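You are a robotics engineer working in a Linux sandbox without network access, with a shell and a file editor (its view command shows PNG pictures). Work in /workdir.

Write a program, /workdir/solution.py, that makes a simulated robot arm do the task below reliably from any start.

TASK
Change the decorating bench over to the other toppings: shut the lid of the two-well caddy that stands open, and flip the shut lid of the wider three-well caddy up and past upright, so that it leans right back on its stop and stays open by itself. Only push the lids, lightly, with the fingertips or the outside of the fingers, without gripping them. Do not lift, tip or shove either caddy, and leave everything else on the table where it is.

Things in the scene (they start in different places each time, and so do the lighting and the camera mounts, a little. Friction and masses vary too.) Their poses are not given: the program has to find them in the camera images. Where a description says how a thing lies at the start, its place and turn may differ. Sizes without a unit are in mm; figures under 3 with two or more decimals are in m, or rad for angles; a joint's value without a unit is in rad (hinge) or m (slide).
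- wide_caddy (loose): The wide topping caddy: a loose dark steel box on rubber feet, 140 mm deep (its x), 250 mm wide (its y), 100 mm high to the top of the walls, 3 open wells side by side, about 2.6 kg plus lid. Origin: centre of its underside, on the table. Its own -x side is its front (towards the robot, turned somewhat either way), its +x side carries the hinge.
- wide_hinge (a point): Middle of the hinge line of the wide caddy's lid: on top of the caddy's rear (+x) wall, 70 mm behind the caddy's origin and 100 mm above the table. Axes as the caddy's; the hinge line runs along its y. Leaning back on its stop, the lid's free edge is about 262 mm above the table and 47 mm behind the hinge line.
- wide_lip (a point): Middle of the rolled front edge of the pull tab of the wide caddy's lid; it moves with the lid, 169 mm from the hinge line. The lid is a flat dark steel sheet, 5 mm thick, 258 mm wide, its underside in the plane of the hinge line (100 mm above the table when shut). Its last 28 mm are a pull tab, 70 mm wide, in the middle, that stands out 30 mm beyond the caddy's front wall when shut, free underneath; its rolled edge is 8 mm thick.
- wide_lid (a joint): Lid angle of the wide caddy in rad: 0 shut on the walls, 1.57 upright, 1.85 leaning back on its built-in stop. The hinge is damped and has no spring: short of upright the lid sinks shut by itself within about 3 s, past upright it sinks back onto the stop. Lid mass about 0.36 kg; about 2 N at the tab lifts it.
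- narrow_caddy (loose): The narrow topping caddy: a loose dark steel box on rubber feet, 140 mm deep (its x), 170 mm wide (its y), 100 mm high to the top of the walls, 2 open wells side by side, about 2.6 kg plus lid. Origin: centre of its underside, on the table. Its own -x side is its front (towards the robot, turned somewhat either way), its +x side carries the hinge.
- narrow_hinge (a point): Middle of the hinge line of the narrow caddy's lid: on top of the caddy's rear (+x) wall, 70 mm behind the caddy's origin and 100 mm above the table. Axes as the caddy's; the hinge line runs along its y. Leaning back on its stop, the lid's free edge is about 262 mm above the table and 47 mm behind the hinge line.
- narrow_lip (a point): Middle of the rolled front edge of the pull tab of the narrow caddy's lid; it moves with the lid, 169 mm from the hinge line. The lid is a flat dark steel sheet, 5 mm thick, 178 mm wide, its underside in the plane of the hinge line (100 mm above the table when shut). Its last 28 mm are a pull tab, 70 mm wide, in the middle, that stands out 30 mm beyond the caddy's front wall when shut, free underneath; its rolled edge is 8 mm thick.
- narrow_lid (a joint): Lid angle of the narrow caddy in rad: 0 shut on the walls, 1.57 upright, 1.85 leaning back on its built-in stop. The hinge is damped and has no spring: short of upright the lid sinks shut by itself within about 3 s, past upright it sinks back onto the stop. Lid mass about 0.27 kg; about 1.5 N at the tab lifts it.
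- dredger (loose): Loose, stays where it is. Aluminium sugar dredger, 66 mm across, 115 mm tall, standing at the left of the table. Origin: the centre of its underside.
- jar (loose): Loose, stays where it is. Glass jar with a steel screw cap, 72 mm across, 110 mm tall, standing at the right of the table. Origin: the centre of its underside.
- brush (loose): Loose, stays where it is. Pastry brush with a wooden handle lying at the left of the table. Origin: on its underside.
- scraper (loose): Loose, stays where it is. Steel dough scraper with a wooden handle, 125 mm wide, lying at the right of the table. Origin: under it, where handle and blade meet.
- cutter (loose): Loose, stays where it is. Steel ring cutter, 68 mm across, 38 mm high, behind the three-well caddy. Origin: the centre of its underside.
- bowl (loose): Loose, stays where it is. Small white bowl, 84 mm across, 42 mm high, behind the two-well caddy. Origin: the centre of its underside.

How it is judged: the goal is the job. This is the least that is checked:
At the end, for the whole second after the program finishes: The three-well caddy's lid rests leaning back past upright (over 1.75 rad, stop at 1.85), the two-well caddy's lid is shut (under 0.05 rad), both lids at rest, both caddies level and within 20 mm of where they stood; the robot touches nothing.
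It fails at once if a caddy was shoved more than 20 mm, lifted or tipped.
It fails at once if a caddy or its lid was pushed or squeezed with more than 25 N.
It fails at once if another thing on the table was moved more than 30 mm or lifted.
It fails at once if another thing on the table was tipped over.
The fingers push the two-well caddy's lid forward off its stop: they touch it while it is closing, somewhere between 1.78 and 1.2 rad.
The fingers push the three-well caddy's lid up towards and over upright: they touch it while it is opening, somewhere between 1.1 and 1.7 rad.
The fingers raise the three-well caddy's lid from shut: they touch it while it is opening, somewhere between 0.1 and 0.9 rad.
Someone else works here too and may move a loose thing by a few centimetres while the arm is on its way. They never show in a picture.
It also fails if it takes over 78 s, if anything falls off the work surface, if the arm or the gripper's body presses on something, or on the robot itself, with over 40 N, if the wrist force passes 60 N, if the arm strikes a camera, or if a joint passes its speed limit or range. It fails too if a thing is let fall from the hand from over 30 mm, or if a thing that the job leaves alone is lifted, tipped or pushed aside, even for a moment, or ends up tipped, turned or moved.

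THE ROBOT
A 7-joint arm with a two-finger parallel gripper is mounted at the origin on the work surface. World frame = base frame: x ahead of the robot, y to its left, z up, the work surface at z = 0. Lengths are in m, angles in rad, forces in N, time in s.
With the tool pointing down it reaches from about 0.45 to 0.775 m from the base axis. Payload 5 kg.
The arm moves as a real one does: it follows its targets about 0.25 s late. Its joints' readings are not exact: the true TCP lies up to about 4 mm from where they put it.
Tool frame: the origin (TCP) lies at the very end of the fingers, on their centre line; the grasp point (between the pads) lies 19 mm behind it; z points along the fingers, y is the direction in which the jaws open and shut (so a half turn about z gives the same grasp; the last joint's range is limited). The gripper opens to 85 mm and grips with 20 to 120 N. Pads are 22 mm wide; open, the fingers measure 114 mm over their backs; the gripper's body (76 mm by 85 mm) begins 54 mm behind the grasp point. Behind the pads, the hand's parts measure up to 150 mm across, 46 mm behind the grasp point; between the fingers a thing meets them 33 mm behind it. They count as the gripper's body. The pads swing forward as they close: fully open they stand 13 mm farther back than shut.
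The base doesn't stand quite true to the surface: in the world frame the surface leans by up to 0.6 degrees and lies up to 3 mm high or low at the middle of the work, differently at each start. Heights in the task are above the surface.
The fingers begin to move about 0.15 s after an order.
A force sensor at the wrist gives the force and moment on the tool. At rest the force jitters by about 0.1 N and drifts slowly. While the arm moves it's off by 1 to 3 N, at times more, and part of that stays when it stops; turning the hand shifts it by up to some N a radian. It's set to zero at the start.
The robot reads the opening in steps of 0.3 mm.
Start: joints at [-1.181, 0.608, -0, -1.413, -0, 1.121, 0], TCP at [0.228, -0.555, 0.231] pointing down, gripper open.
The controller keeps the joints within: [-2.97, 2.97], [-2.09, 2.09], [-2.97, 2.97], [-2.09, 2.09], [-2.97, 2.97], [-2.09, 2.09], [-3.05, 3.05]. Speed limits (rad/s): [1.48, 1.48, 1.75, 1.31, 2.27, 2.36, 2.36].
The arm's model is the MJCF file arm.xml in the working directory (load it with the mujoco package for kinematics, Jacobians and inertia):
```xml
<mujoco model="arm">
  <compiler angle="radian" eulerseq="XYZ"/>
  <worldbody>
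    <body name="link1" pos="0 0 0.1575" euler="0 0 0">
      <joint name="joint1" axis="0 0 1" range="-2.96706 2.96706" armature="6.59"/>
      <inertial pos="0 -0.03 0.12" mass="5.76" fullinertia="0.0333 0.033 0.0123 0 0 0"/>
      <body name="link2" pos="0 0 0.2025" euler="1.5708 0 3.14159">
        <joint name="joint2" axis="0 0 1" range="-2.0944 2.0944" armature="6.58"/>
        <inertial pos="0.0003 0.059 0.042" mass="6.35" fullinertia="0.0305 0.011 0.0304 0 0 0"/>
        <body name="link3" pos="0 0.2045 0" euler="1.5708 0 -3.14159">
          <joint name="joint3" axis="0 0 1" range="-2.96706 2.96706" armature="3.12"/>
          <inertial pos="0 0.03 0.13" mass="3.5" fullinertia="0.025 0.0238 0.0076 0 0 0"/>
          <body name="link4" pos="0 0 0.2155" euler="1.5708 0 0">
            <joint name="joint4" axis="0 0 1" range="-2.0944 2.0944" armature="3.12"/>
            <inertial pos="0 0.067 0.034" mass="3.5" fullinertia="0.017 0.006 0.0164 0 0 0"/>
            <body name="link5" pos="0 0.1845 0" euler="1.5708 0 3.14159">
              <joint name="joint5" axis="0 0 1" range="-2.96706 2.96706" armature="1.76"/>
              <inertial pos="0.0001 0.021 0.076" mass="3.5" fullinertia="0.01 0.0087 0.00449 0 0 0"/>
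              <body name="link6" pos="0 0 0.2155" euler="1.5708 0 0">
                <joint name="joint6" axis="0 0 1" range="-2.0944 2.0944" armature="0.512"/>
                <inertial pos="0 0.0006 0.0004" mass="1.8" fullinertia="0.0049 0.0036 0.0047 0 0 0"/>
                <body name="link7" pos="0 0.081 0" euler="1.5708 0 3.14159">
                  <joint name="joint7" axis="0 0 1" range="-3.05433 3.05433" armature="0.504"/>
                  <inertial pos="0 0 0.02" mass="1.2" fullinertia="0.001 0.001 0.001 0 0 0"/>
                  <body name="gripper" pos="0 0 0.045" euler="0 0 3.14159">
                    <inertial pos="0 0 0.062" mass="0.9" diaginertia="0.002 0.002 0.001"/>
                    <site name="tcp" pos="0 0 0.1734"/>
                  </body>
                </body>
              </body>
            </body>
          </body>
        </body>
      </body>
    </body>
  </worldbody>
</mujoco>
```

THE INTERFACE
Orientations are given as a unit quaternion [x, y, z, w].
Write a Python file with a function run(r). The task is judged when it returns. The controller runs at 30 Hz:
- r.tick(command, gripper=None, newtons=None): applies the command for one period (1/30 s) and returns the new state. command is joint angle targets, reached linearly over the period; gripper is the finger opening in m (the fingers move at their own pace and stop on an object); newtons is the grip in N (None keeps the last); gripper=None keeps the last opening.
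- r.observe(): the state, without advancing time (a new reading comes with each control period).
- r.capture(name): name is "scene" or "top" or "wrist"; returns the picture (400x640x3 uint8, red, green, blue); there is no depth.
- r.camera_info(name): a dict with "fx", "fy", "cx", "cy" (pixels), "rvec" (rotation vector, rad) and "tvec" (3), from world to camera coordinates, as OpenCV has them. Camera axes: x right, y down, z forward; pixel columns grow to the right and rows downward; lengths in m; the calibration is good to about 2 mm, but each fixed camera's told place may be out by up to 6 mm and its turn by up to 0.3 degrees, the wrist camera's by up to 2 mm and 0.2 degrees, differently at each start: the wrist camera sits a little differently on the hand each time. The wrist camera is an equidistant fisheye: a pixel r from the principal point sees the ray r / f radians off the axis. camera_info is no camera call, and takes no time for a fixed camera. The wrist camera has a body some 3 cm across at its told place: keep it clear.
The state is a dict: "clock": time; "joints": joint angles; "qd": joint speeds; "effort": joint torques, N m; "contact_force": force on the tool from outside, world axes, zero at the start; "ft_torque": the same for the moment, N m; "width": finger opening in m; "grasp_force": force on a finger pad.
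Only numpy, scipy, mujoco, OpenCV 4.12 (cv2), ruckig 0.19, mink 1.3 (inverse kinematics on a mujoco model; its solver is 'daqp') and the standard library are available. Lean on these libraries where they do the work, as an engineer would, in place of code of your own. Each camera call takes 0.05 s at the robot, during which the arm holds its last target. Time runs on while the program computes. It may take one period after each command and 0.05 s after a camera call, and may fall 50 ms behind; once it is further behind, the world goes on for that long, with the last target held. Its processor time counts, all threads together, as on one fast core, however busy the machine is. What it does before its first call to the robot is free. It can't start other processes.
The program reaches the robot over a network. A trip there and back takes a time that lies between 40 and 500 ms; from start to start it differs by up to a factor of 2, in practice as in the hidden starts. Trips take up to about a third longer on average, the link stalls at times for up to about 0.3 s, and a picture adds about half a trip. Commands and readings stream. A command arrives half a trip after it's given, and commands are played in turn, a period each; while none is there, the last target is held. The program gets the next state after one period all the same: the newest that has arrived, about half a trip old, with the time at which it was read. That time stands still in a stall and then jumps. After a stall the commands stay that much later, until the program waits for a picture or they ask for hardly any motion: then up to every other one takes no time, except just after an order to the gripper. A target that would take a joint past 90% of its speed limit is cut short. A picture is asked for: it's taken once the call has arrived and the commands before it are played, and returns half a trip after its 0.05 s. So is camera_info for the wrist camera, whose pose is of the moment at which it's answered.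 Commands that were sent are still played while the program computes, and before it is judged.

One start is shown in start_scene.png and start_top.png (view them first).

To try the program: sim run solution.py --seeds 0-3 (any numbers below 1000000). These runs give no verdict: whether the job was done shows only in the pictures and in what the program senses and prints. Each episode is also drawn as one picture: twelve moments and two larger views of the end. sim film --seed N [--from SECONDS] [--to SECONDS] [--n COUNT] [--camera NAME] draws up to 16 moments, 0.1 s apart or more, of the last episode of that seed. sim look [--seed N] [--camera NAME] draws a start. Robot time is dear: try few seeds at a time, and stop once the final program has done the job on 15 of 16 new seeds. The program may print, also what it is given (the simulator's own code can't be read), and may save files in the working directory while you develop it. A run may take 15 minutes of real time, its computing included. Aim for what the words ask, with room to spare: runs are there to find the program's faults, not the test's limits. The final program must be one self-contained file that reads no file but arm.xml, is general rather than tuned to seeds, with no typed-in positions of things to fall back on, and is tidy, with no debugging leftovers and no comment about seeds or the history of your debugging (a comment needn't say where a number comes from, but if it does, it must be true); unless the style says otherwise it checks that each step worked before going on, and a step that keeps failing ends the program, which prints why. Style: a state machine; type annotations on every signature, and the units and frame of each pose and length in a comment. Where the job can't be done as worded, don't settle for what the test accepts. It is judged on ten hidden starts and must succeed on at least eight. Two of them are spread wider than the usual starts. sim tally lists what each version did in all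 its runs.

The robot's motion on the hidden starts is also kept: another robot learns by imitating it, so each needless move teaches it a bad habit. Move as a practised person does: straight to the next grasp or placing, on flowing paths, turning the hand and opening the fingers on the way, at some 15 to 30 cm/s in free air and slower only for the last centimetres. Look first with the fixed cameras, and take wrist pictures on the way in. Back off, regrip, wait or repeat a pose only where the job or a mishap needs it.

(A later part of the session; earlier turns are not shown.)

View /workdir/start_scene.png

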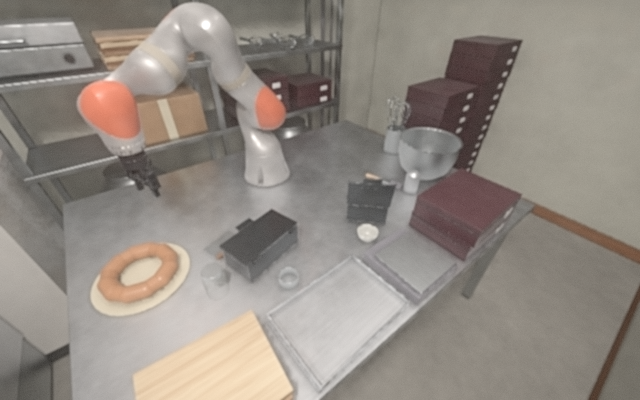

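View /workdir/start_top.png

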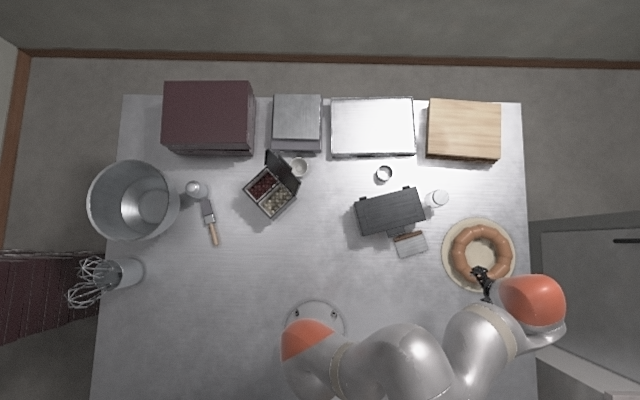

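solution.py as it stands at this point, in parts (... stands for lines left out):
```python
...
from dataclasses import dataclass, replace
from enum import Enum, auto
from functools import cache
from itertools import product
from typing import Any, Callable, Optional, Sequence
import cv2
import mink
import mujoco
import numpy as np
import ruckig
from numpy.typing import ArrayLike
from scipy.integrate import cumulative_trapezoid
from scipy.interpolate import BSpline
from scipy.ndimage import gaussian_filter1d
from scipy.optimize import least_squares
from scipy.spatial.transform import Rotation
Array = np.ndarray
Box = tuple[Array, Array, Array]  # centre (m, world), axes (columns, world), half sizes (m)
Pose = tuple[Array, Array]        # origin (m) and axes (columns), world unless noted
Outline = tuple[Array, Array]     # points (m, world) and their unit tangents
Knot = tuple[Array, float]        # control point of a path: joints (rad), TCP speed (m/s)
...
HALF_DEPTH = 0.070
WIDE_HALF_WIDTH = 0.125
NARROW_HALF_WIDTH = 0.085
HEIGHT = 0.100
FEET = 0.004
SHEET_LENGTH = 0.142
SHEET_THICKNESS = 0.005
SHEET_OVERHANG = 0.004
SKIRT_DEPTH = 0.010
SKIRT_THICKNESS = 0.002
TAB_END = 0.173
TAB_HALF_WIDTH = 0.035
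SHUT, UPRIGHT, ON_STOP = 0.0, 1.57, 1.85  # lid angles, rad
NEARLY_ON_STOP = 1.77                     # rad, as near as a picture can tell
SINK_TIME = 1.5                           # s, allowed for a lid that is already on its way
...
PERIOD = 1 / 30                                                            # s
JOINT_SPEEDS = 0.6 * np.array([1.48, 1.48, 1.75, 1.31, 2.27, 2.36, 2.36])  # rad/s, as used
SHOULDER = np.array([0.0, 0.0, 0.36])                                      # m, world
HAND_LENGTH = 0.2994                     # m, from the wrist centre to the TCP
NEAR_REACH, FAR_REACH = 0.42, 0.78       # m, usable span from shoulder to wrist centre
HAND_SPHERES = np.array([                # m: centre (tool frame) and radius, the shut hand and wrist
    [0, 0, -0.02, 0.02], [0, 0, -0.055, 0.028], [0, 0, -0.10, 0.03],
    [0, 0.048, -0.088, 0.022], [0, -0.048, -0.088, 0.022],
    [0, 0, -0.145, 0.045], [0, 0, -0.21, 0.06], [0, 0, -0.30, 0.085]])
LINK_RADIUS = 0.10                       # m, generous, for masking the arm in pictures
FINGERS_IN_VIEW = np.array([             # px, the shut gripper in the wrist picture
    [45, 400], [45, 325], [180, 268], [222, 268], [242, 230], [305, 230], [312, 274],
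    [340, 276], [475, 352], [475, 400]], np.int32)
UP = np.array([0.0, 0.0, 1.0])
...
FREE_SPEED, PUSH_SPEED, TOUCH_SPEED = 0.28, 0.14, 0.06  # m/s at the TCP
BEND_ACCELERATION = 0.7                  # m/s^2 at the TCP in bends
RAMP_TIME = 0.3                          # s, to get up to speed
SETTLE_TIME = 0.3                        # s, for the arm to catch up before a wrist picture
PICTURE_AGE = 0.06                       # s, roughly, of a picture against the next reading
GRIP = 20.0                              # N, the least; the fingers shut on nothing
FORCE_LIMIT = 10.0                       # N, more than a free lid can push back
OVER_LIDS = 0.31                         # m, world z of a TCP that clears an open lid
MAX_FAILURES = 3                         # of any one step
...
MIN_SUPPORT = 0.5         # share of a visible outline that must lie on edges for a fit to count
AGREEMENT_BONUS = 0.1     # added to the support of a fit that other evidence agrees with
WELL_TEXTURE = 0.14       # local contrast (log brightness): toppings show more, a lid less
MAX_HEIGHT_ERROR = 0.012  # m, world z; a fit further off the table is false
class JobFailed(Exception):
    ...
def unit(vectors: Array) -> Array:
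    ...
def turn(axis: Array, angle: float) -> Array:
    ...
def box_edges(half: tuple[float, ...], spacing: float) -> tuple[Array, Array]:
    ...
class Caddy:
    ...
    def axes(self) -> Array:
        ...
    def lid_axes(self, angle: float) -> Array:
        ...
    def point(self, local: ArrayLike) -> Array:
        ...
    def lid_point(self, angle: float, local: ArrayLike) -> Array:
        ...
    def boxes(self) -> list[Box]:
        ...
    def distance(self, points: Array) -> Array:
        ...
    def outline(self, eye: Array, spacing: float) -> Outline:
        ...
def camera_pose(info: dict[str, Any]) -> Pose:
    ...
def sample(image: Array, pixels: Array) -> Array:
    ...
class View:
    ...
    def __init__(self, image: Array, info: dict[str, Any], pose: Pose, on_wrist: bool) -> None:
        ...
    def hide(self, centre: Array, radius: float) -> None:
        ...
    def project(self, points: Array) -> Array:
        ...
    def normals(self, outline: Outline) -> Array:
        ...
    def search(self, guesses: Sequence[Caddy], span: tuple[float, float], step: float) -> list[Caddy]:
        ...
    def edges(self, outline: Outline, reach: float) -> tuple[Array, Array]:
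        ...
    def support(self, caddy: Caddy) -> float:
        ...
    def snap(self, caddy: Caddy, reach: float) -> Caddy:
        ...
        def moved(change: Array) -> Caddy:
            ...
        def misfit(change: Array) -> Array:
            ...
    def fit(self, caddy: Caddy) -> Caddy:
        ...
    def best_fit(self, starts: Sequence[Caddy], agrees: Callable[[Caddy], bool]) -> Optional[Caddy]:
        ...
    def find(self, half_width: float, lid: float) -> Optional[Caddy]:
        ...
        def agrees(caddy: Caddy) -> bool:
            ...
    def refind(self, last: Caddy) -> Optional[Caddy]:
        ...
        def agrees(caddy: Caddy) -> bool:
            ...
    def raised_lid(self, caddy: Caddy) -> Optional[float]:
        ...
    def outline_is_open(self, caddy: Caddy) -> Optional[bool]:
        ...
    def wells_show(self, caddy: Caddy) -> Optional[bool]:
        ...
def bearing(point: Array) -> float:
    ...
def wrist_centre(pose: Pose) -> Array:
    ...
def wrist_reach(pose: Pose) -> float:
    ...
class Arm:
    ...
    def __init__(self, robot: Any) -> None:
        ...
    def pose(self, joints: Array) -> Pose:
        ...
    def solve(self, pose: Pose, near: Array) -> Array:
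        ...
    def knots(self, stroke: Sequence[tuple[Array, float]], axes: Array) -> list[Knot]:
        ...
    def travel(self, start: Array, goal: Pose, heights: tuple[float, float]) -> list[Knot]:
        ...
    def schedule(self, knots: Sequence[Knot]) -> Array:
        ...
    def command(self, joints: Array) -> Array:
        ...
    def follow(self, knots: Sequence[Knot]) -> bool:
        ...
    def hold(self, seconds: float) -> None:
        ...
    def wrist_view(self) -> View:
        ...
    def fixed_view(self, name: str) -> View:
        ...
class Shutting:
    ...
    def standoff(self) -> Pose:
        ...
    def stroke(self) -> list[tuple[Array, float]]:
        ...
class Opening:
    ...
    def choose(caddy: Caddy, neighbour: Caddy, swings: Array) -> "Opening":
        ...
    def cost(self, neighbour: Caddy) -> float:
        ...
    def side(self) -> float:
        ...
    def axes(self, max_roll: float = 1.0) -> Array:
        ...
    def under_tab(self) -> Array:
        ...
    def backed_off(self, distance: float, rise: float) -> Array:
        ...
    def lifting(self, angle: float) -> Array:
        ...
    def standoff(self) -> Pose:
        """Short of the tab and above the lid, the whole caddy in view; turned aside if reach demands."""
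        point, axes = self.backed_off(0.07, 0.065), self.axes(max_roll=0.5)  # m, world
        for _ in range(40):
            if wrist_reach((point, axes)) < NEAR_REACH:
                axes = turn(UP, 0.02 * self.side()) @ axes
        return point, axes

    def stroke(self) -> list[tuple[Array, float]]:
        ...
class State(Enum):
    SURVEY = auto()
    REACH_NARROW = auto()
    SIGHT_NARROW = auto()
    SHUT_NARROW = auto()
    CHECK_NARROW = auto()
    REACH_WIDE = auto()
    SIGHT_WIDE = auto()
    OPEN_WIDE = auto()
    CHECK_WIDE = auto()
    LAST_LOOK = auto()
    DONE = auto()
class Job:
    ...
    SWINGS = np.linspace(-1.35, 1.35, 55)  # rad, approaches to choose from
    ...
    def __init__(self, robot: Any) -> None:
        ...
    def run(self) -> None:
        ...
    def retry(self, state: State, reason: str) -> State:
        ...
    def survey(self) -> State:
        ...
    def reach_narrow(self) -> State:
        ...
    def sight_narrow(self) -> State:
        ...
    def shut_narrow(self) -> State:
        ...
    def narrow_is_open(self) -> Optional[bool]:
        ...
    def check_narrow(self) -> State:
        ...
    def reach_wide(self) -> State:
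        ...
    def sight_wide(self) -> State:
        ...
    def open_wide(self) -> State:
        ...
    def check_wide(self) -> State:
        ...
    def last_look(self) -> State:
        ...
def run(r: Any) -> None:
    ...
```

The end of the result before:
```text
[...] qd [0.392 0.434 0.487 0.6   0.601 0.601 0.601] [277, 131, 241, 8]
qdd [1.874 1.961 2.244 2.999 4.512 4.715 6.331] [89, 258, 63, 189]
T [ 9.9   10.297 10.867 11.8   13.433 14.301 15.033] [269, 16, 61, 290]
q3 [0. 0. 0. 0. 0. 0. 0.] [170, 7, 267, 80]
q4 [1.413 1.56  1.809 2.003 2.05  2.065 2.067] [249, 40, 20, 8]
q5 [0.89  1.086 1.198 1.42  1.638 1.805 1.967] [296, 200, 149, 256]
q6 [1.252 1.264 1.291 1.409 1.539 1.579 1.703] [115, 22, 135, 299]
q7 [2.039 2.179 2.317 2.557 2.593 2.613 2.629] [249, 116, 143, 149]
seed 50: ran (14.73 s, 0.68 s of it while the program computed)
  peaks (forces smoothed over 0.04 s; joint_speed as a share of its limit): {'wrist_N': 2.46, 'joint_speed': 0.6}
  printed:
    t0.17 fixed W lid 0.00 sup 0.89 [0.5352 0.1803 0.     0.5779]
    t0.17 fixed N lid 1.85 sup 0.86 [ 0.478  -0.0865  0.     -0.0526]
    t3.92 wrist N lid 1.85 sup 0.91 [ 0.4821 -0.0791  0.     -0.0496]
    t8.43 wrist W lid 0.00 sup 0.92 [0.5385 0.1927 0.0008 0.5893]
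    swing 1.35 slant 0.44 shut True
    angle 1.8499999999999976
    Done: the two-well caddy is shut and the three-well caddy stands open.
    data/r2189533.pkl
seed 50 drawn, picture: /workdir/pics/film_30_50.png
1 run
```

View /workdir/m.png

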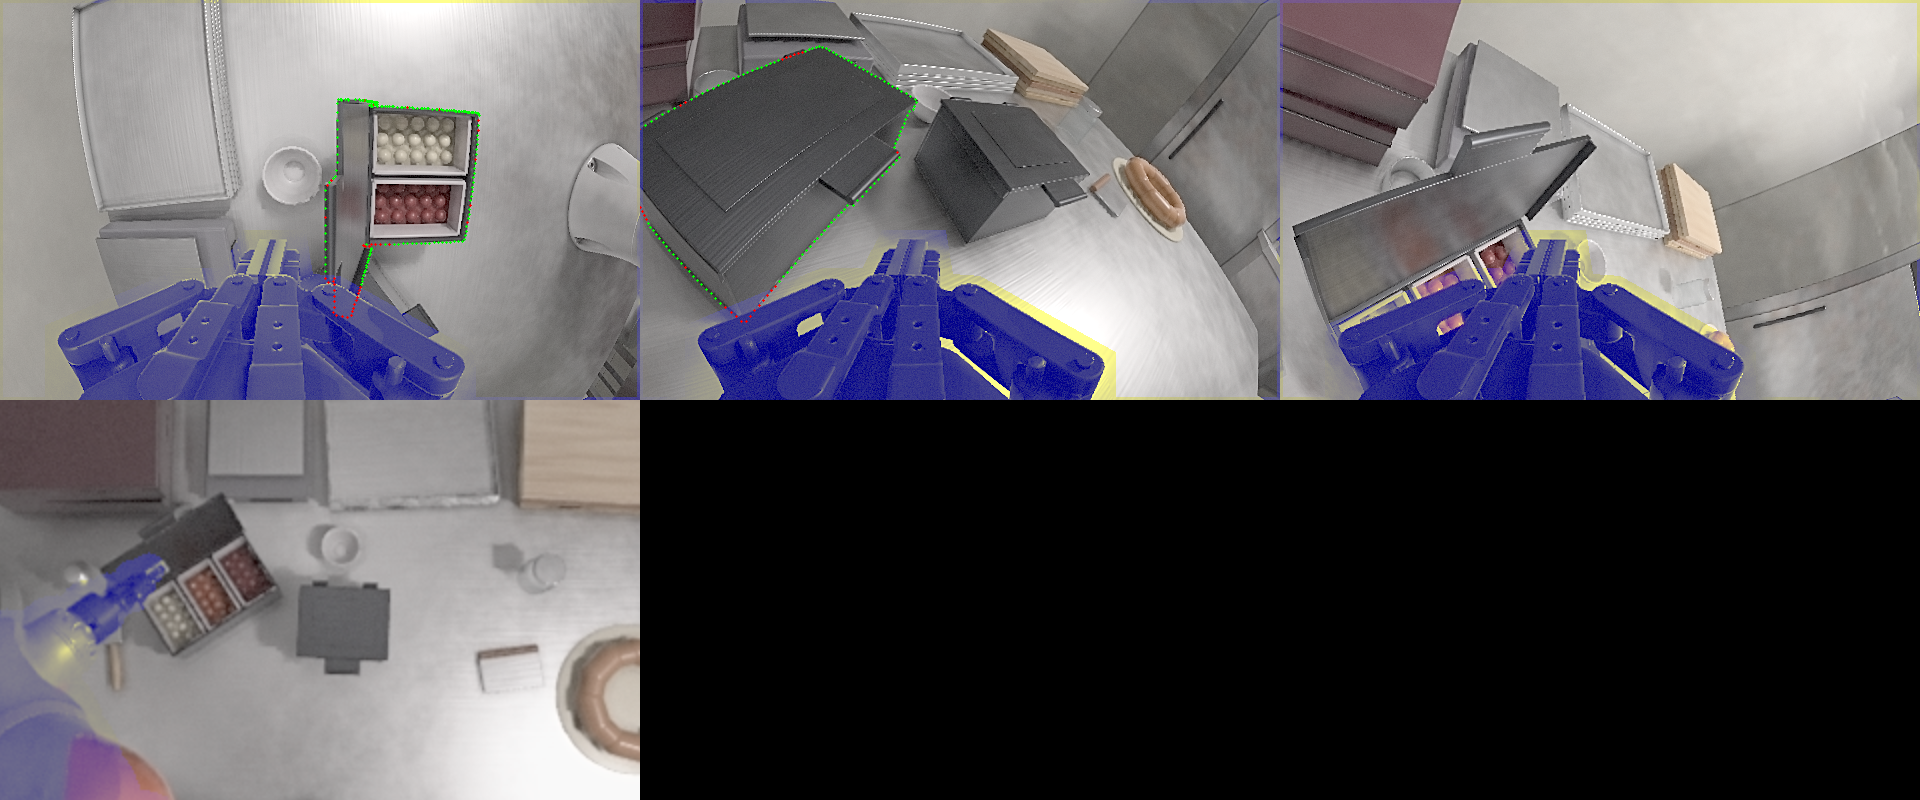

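```bash
cd /workdir; sed -i 's/the whole caddy in view;/with the caddy in view;/' solution.py; python - <<'E'
import ast
t=ast.parse(open('solution.py').read())
print('unannotated:',[f.name for f in ast.walk(t) if isinstance(f,ast.FunctionDef) and (f.returns is None or any(a.annotation is None and a.arg!='self' for a in f.args.args))])
E
sed -n '/^class Opening/,$p' solution.py; sim run solution.py --seeds 1000-1007
```

```text
unannotated: []
class Opening:
    """Fingers slanted in under the shut lid's tab, then carried round the hinge with it."""
    caddy: Caddy
    swing: float  # rad, how far the hand is swung from the caddy's front towards its +y side
    slant: float  # rad, how far the fingers point below level

    @staticmethod
    def choose(caddy: Caddy, neighbour: Caddy, swings: Array) -> "Opening":
        """The most head-on approach that the elbow can fold for and that clears the neighbour."""
        options = [Opening(caddy, swing, slant) for slant in (0.44, 0.57, 0.70) for swing in swings]
        return min(options, key=lambda option: option.cost(replace(neighbour, lid=SHUT)))

    def cost(self, neighbour: Caddy) -> float:
        """Grows with swing and slant, and steeply as room or the elbow's slack runs out."""
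        axes = self.axes()
        tips = np.array([[self.backed_off(0.0, 0.0)], [self.backed_off(0.045, 0.015)]])  # m, world
        room = (neighbour.distance(tips + HAND_SPHERES[:, :3] @ axes.T) - HAND_SPHERES[:, 3]).min()  # m
        slack = min(wrist_reach((self.lifting(a), axes)) for a in (0.3, 0.6, 0.9, 1.2)) - NEAR_REACH  # m
        return (abs(self.swing) + 10 * max(abs(self.swing) - 1.05, 0) + self.slant
                + 20 * max(0.02 - slack, 0) + 1000 * max(-slack, 0)
                + 20 * max(0.04 - room, 0) + 300 * max(0.015 - room, 0))

    def side(self) -> float:
        """+1 if the fingers point to the left as seen from the robot's base, else -1."""
        return 1.0 if self.caddy.pose[3] - self.swing > bearing(self.caddy.point(self.under_tab())) else -1.0

    def axes(self, max_roll: float = 1.0) -> Array:
        """Tool axes (world). A roll (rad) spares the last joint and keeps the linkage off the wall."""
        roll = self.side() * min(np.interp(abs(self.swing), (1.0, 1.3), (0.35, 1.0)), max_roll)
        angles = [-self.swing, np.pi / 2 + self.slant, np.pi + roll]
        return self.caddy.axes() @ Rotation.from_euler("ZYZ", angles).as_matrix()

    def under_tab(self) -> Array:
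        """TCP (m, caddy) below the tab, about equally far from missing it and from the wall."""
        from_wall = np.interp(abs(self.swing), (0.4, 1.2, 1.35), (0.014, 0.021, 0.025)) + 0.02 * self.slant
        aside = np.interp(self.swing, (-0.9, 0.9), (-0.019, 0.019))
        return np.array([-HALF_DEPTH - from_wall, aside, 0.068])

    def backed_off(self, distance: float, rise: float) -> Array:
        """TCP (m, world) drawn back and up (m) from under the tab, slantwise away from the wall."""
        back = np.array([-np.cos(0.7 * self.swing), np.sin(0.7 * self.swing), 0.0])  # caddy frame
        return self.caddy.point(self.under_tab() + distance * back + rise * UP)

    def lifting(self, angle: float) -> Array:
        """TCP (m, world) that holds the lid at `angle` (rad); clear of the wall it slides in deeper."""
        x, y, _ = self.under_tab()
        deeper = np.interp(abs(self.swing), (1.1, 1.35), (0.013, 0.008))                # m, lid -x
        radius = HALF_DEPTH - x - np.interp(angle, (0.4, 1.3), (0.0, deeper))           # m, lid x
        below = np.interp(angle, (0.3, 1.7), (0.018, 0.005 + 0.006 * abs(self.swing)))  # m, lid -z
        return self.caddy.lid_point(angle, [radius, y, -below])

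    def standoff(self) -> Pose:
        """Short of the tab and above the lid, with the caddy in view; turned aside if reach demands."""
        point, axes = self.backed_off(0.07, 0.065), self.axes(max_roll=0.5)  # m, world
        for _ in range(40):
            if wrist_reach((point, axes)) < NEAR_REACH:
                axes = turn(UP, 0.02 * self.side()) @ axes
        return point, axes

    def stroke(self) -> list[tuple[Array, float]]:
        """TCP points (m, world) and speeds (m/s)."""
        stroke = [(self.backed_off(0.05, 0.01), FREE_SPEED), (self.backed_off(0.02, 0.0), TOUCH_SPEED),
                  (self.backed_off(0.0, -0.003), TOUCH_SPEED)]
        stroke += [(self.lifting(angle), np.interp(angle, (0.05, 0.35), (TOUCH_SPEED, PUSH_SPEED)))
                   for angle in np.r_[-0.04, 0.05, np.linspace(0.18, 1.74, 11), 1.74]]
        # The lid is left past upright but short of its stop, and sinks back by itself.
        away = self.caddy.axes() @ [-0.04, 0.0, 0.005]  # m, caddy to world
        return stroke + [(stroke[-1][0] + away, FREE_SPEED)]


# ---------------------------------------------------------------- the job

class State(Enum):
    SURVEY = auto()
    REACH_NARROW = auto()
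    SIGHT_NARROW = auto()
    SHUT_NARROW = auto()
    CHECK_NARROW = auto()
    REACH_WIDE = auto()
    SIGHT_WIDE = auto()
    OPEN_WIDE = auto()
    CHECK_WIDE = auto()
    LAST_LOOK = auto()
    DONE = auto()


class Job:
    """The state machine: each handler does one step and names the next."""
    SWINGS = np.linspace(-1.35, 1.35, 55)  # rad, approaches to choose from

    narrow: Caddy
    wide: Caddy
    shutting: Shutting
    opening: Opening

    def __init__(self, robot: Any) -> None:
        self.arm = Arm(robot)
        self.state = State.SURVEY
        self.failures = dict.fromkeys(State, 0)
        self.narrow_seen_shut = False
        self.wide_seen_open = False

    def run(self) -> None:
        handlers: dict[State, Callable[[], State]] = {
            State.SURVEY: self.survey,
            State.REACH_NARROW: self.reach_narrow,
            State.SIGHT_NARROW: self.sight_narrow,
            State.SHUT_NARROW: self.shut_narrow,
            State.CHECK_NARROW: self.check_narrow,
            State.REACH_WIDE: self.reach_wide,
            State.SIGHT_WIDE: self.sight_wide,
            State.OPEN_WIDE: self.open_wide,
            State.CHECK_WIDE: self.check_wide,
            State.LAST_LOOK: self.last_look,
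        }
        while self.state is not State.DONE:
            self.state = handlers[self.state]()

    def retry(self, state: State, reason: str) -> State:
        self.failures[self.state] += 1
        if self.failures[self.state] >= MAX_FAILURES:
            raise JobFailed(reason)
        print(f"{self.state.name}: {reason}; trying again")
        return state

    def survey(self) -> State:
        view = self.arm.fixed_view("scene" if self.failures[State.SURVEY] == 1 else "top")
        wide, narrow = view.find(WIDE_HALF_WIDTH, SHUT), view.find(NARROW_HALF_WIDTH, ON_STOP)
        if wide is None or narrow is None:
            return self.retry(State.SURVEY, "the fixed cameras do not show both caddies")
        self.wide, self.narrow = wide, narrow
        self.opening = Opening.choose(wide, narrow, self.SWINGS)
        return State.REACH_NARROW

    def reach_narrow(self) -> State:
        self.shutting = Shutting(self.narrow, self.opening.side())
        heights = (OVER_LIDS + 0.01, OVER_LIDS + 0.01)  # m, world z
        if not self.arm.follow(self.arm.travel(self.arm.target, self.shutting.standoff(), heights)):
            return self.retry(State.REACH_NARROW, "the way to the two-well caddy is blocked")
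        return State.SIGHT_NARROW

    def sight_narrow(self) -> State:
        caddy = (self.arm.wrist_view().refind(self.narrow)
                 or self.arm.fixed_view("scene").refind(self.narrow))
        if caddy is None:
            return self.retry(State.SIGHT_NARROW, "the two-well caddy is not seen near where it was")
        self.narrow = caddy
        self.shutting = replace(self.shutting, caddy=caddy)
        self.opening = Opening.choose(self.wide, caddy, self.SWINGS)
        return State.SHUT_NARROW

    def shut_narrow(self) -> State:
        """The push flows on to the other caddy while the lid sinks."""
        knots = self.arm.knots(self.shutting.stroke(), self.shutting.standoff()[1])
        knots += self.arm.travel(knots[-1][0], self.opening.standoff(), (0.26, 0.20))  # m, world z
        if not self.arm.follow(knots):
            return self.retry(State.SIGHT_NARROW, "something resists the push on the two-well caddy's lid")
        return State.CHECK_NARROW

    def narrow_is_open(self) -> Optional[bool]:
        """From above, or from the side if the arm hides it; None if neither camera can tell."""
        showing = self.arm.fixed_view("top").wells_show(self.narrow)
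        return self.arm.fixed_view("scene").outline_is_open(self.narrow) if showing is None else showing

    def check_narrow(self) -> State:
        """A lid that neither camera can judge from here is left to the last look."""
        is_open = self.narrow_is_open()
        if is_open:
            self.arm.hold(SINK_TIME)
            is_open = self.narrow_is_open()
        if is_open:
            return self.retry(State.REACH_NARROW, "the two-well caddy's lid is still open")
        self.narrow_seen_shut = is_open is False
        return State.LAST_LOOK if self.wide_seen_open else State.SIGHT_WIDE

    def reach_wide(self) -> State:
        """Come back for another try, over the top of a lid that may be sinking."""
        heights = (0.36, 0.25)  # m, world z
        if not self.arm.follow(self.arm.travel(self.arm.target, self.opening.standoff(), heights)):
            return self.retry(State.REACH_WIDE, "the way to the three-well caddy is blocked")
        self.arm.hold(SINK_TIME)
        if self.arm.fixed_view("top").wells_show(self.wide):
            self.wide_seen_open = True  # left alone, a lid stays open only on its stop
            return State.LAST_LOOK
        return State.SIGHT_WIDE

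    def sight_wide(self) -> State:
        caddy = self.arm.wrist_view().refind(self.wide)
        if caddy is None:
            return self.retry(State.SIGHT_WIDE, "the three-well caddy is not seen near where it was")
        self.wide = caddy
        nearby = self.SWINGS[abs(self.SWINGS - self.opening.swing) < 0.5]
        self.opening = Opening.choose(caddy, self.narrow, nearby)
        return State.OPEN_WIDE

    def open_wide(self) -> State:
        if not self.arm.follow(self.arm.knots(self.opening.stroke(), self.opening.axes())):
            return self.retry(State.SIGHT_WIDE, "something resists the push on the three-well caddy's lid")
        return State.CHECK_WIDE

    def check_wide(self) -> State:
        angle = self.arm.wrist_view().raised_lid(self.wide)
        if angle is None or angle < NEARLY_ON_STOP:
            self.arm.hold(SINK_TIME)
            angle = self.arm.wrist_view().raised_lid(self.wide)
        showing = self.arm.fixed_view("top").wells_show(self.wide)
        self.wide_seen_open = bool(showing if angle is None else angle > UPRIGHT and showing is not False)
        if not self.wide_seen_open:
            return self.retry(State.REACH_WIDE, "the three-well caddy's lid is not on its stop")
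        return State.LAST_LOOK

    def last_look(self) -> State:
        """Confirm the two-well caddy's lid if the arm hid it before."""
        is_open = False if self.narrow_seen_shut else self.narrow_is_open()
        if is_open is None:
            return self.retry(State.LAST_LOOK, "no camera confirms that the two-well caddy's lid is shut")
        if is_open:
            return self.retry(State.REACH_NARROW, "the two-well caddy's lid is still open")
        return State.DONE


def run(r: Any) -> None:
    cv2.setNumThreads(1)
    job = Job(r)
    try:
        job.run()
        print("Done: the two-well caddy is shut and the three-well caddy stands open.")
    except JobFailed as reason:
        print(f"Stopped in {job.state.name}: {reason}.")
seed 1000: ran (15.95 s, 0.69 s of it while the program computed)
  peaks (forces smoothed over 0.04 s; joint_speed as a share of its limit): {'wrist_N': 2.42, 'joint_speed': 0.6}
  printed:
    Done: the two-well caddy is shut and the three-well caddy stands open.
seed 1001: ran (15.05 s, 0.67 s of it while the program computed)
  peaks (forces smoothed over 0.04 s; joint_speed as a share of its limit): {'wrist_N': 2.6, 'joint_speed': 0.6}
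  printed:
    Done: the two-well caddy is shut and the three-well caddy stands open.
seed 1002: ran (15.14 s, 0.68 s of it while the program computed)
  peaks (forces smoothed over 0.04 s; joint_speed as a share of its limit): {'wrist_N': 2.81, 'joint_speed': 0.6}
  printed:
    Done: the two-well caddy is shut and the three-well caddy stands open.
seed 1003: ran (16.03 s, 0.67 s of it while the program computed)
  peaks (forces smoothed over 0.04 s; joint_speed as a share of its limit): {'wrist_N': 2.36, 'joint_speed': 0.6}
  printed:
    Done: the two-well caddy is shut and the three-well caddy stands open.
seed 1004: ran (15.47 s, 0.66 s of it while the program computed)
  peaks (forces smoothed over 0.04 s; joint_speed as a share of its limit): {'wrist_N': 2.91, 'joint_speed': 0.6}
  printed:
    Done: the two-well caddy is shut and the three-well caddy stands open.
seed 1005: ran (14.95 s, 0.66 s of it while the program computed)
  peaks (forces smoothed over 0.04 s; joint_speed as a share of its limit): {'wrist_N': 3.15, 'joint_speed': 0.6}
  printed:
    Done: the two-well caddy is shut and the three-well caddy stands open.
seed 1006: ran (15.1 s, 0.64 s of it while the program computed)
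  peaks (forces smoothed over 0.04 s; joint_speed as a share of its limit): {'wrist_N': 2.33, 'joint_speed': 0.6}
  printed:
    Done: the two-well caddy is shut and the three-well caddy stands open.
seed 1007: ran (15.96 s, 0.66 s of it while the program computed)
  peaks (forces smoothed over 0.04 s; joint_speed as a share of its limit): {'wrist_N': 2.87, 'joint_speed': 0.6}
  printed:
    Done: the two-well caddy is shut and the three-well caddy stands open.
seed 1000 drawn, picture: /workdir/pics/film_38_1000.png
seed 1001 drawn, picture: /workdir/pics/film_38_1001.png
seed 1002 drawn, picture: /workdir/pics/film_38_1002.png
seed 1003 drawn, picture: /workdir/pics/film_38_1003.png
seed 1004 drawn, picture: /workdir/pics/film_38_1004.png
seed 1005 drawn, picture: /workdir/pics/film_38_1005.png
seed 1006 drawn, picture: /workdir/pics/film_38_1006.png
seed 1007 drawn, picture: /workdir/pics/film_38_1007.png
8 run
```

```bash
cd /workdir; sim run solution.py --seeds 1008-1015 | grep -v drawn; for s in $(seq 1000 1015); do p=$(sim look --seed $s --camera top | cut -d' ' -f2); mv $p looks/top_$s.png; done; python - <<'E'
import cv2,glob,numpy as np
I=[]
for s in range(1000,1016):
    e=cv2.imread(glob.glob(f'pics/film_*_{s}.png')[0])[675:,600:];e=cv2.resize(e,None,fx=400/450,fy=400/450)
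    a=cv2.imread(f'looks/top_{s}.png')[125:285,165:475].copy();cv2.putText(a,str(s),(3,155),0,.45,(0,255,255))
    I.append(cv2.resize(np.hstack([a,e[125:285,112:422],np.zeros((160,8,3),np.uint8)]),None,fx=1.5,fy=1.5))
cv2.imwrite('m.png',np.vstack([np.hstack(I[k:k+2]) for k in range(0,16,2)]))
E
sim tally
```

View /workdir/m.png

```text
seed 1008: ran (16.14 s, 0.69 s of it while the program computed)
  peaks (forces smoothed over 0.04 s; joint_speed as a share of its limit): {'wrist_N': 2.32, 'joint_speed': 0.6}
  printed:
    Done: the two-well caddy is shut and the three-well caddy stands open.
seed 1009: ran (16.87 s, 0.69 s of it while the program computed)
  peaks (forces smoothed over 0.04 s; joint_speed as a share of its limit): {'wrist_N': 2.41, 'joint_speed': 0.6}
  printed:
    Done: the two-well caddy is shut and the three-well caddy stands open.
seed 1010: ran (16.41 s, 0.69 s of it while the program computed)
  peaks (forces smoothed over 0.04 s; joint_speed as a share of its limit): {'wrist_N': 3.12, 'joint_speed': 0.6}
  printed:
    Done: the two-well caddy is shut and the three-well caddy stands open.
seed 1011: ran (16.75 s, 0.69 s of it while the program computed)
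  peaks (forces smoothed over 0.04 s; joint_speed as a share of its limit): {'wrist_N': 2.19, 'joint_speed': 0.38}
  printed:
    Done: the two-well caddy is shut and the three-well caddy stands open.
seed 1012: ran (14.68 s, 0.67 s of it while the program computed)
  peaks (forces smoothed over 0.04 s; joint_speed as a share of its limit): {'wrist_N': 2.62, 'joint_speed': 0.6}
  printed:
    Done: the two-well caddy is shut and the three-well caddy stands open.
seed 1013: ran (15.27 s, 0.67 s of it while the program computed)
  peaks (forces smoothed over 0.04 s; joint_speed as a share of its limit): {'wrist_N': 2.82, 'joint_speed': 0.6}
  printed:
    Done: the two-well caddy is shut and the three-well caddy stands open.
seed 1014: ran (15.92 s, 0.67 s of it while the program computed)
  peaks (forces smoothed over 0.04 s; joint_speed as a share of its limit): {'wrist_N': 2.38, 'joint_speed': 0.6}
  printed:
    Done: the two-well caddy is shut and the three-well caddy stands open.
seed 1015: ran (16.66 s, 0.67 s of it while the program computed)
  peaks (forces smoothed over 0.04 s; joint_speed as a share of its limit): {'wrist_N': 2.29, 'joint_speed': 0.6}
  printed:
    Done: the two-well caddy is shut and the three-well caddy stands open.
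8 run
version 1, probe.py: 4 runs, on seeds 0-3; peak wrist force 0 N, highest fall 0 mm, largest shift of a thing to be left alone 0 mm
version 2, probe2.py: 1 runs, on seeds 3; peak wrist force 2 N, highest fall 0 mm, largest shift of a thing to be left alone 0 mm
version 3, dev.py: 2 runs, on seeds 0-1; peak wrist force 3 N, highest fall 0 mm, largest shift of a thing to be left alone 0 mm
version 4, dev.py: 6 runs, on seeds 2-7; peak wrist force 40 N, highest fall 0 mm, largest shift of a thing to be left alone 49 mm
version 5, dev.py: 6 runs, on seeds 5,8-12; peak wrist force 3 N, highest fall 0 mm, largest shift of a thing to be left alone 0 mm
version 6, dev_shift.py: 3 runs, on seeds 17-19; peak wrist force 3 N, highest fall 0 mm, largest shift of a thing to be left alone 0 mm
version 7, dev_miss.py: 1 runs, on seeds 13; peak wrist force 2 N, highest fall 0 mm, largest shift of a thing to be left alone 0 mm
version 8, dev_miss.py: 2 runs, on seeds 15-16; peak wrist force 3 N, highest fall 0 mm, largest shift of a thing to be left alone 0 mm
version 9, dev.py: 4 runs, on seeds 44,50,71,74; peak wrist force 3 N, highest fall 0 mm, largest shift of a thing to be left alone 0 mm
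version 10, dev.py: 1 runs, on seeds 50; peak wrist force 2 N, highest fall 0 mm, largest shift of a thing to be left alone 0 mm
version 11, solution.py as it stands: 16 runs, on seeds 1000-1015; peak wrist force 3 N, highest fall 0 mm, largest shift of a thing to be left alone 0 mm
```

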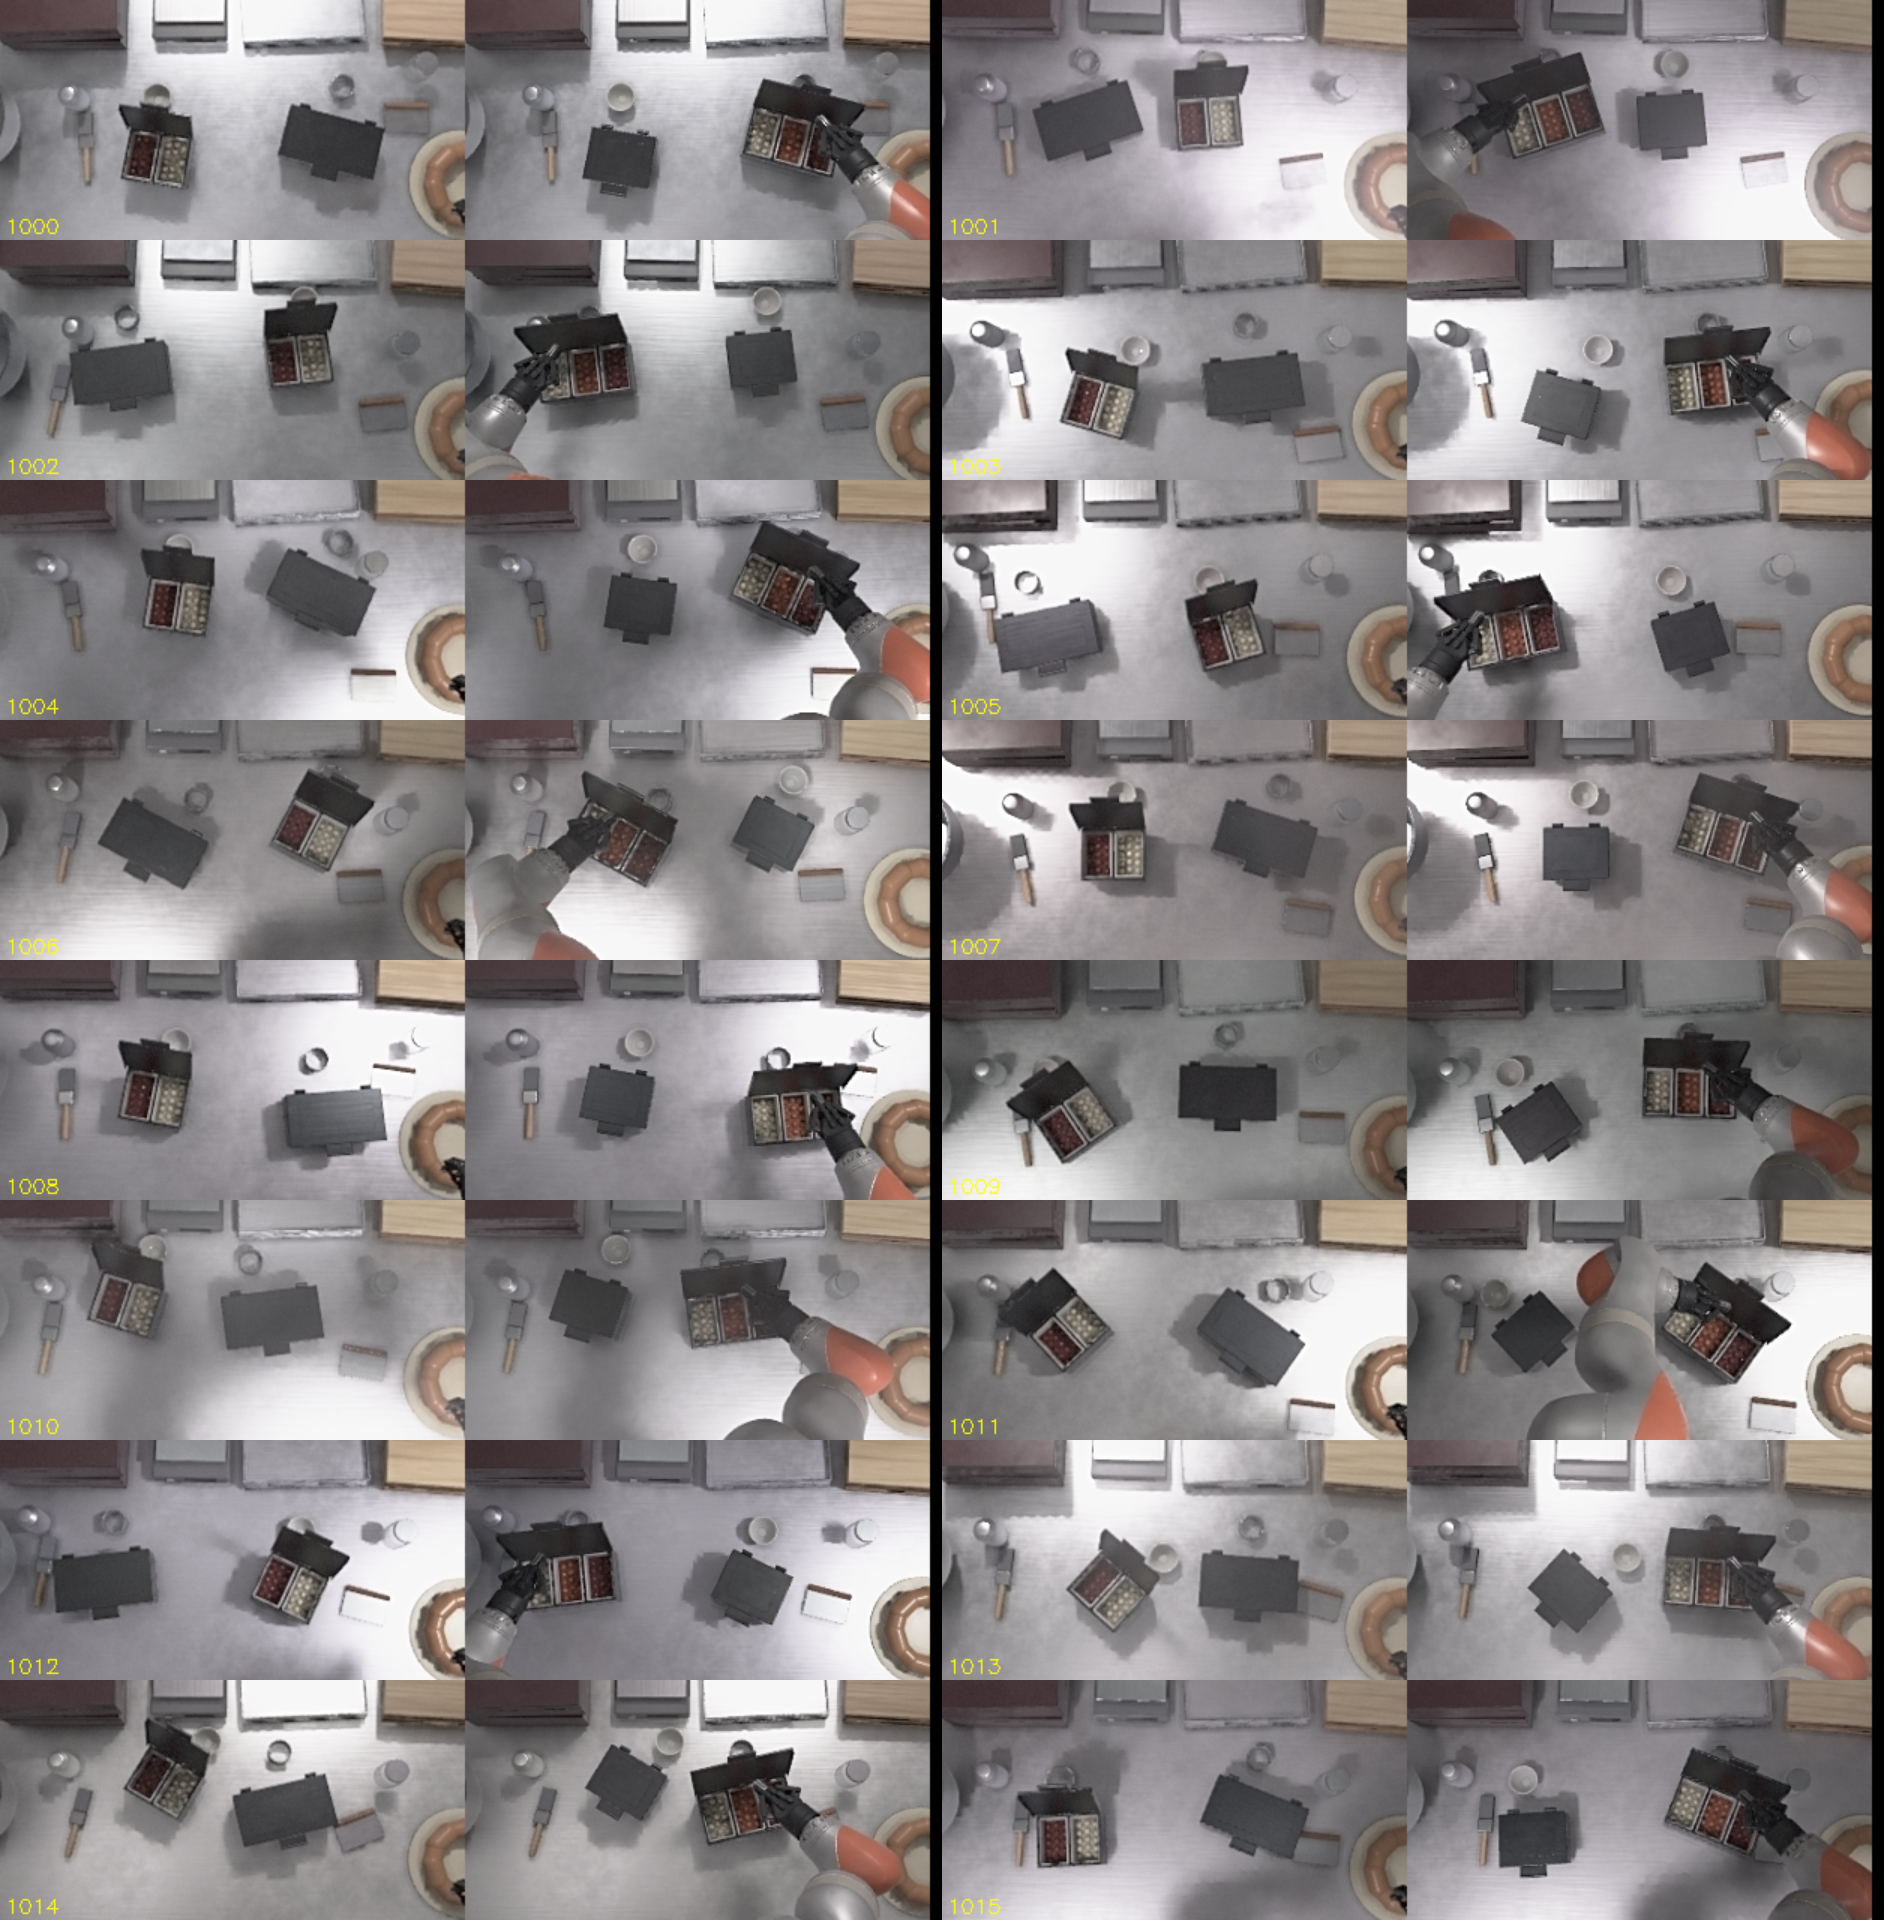

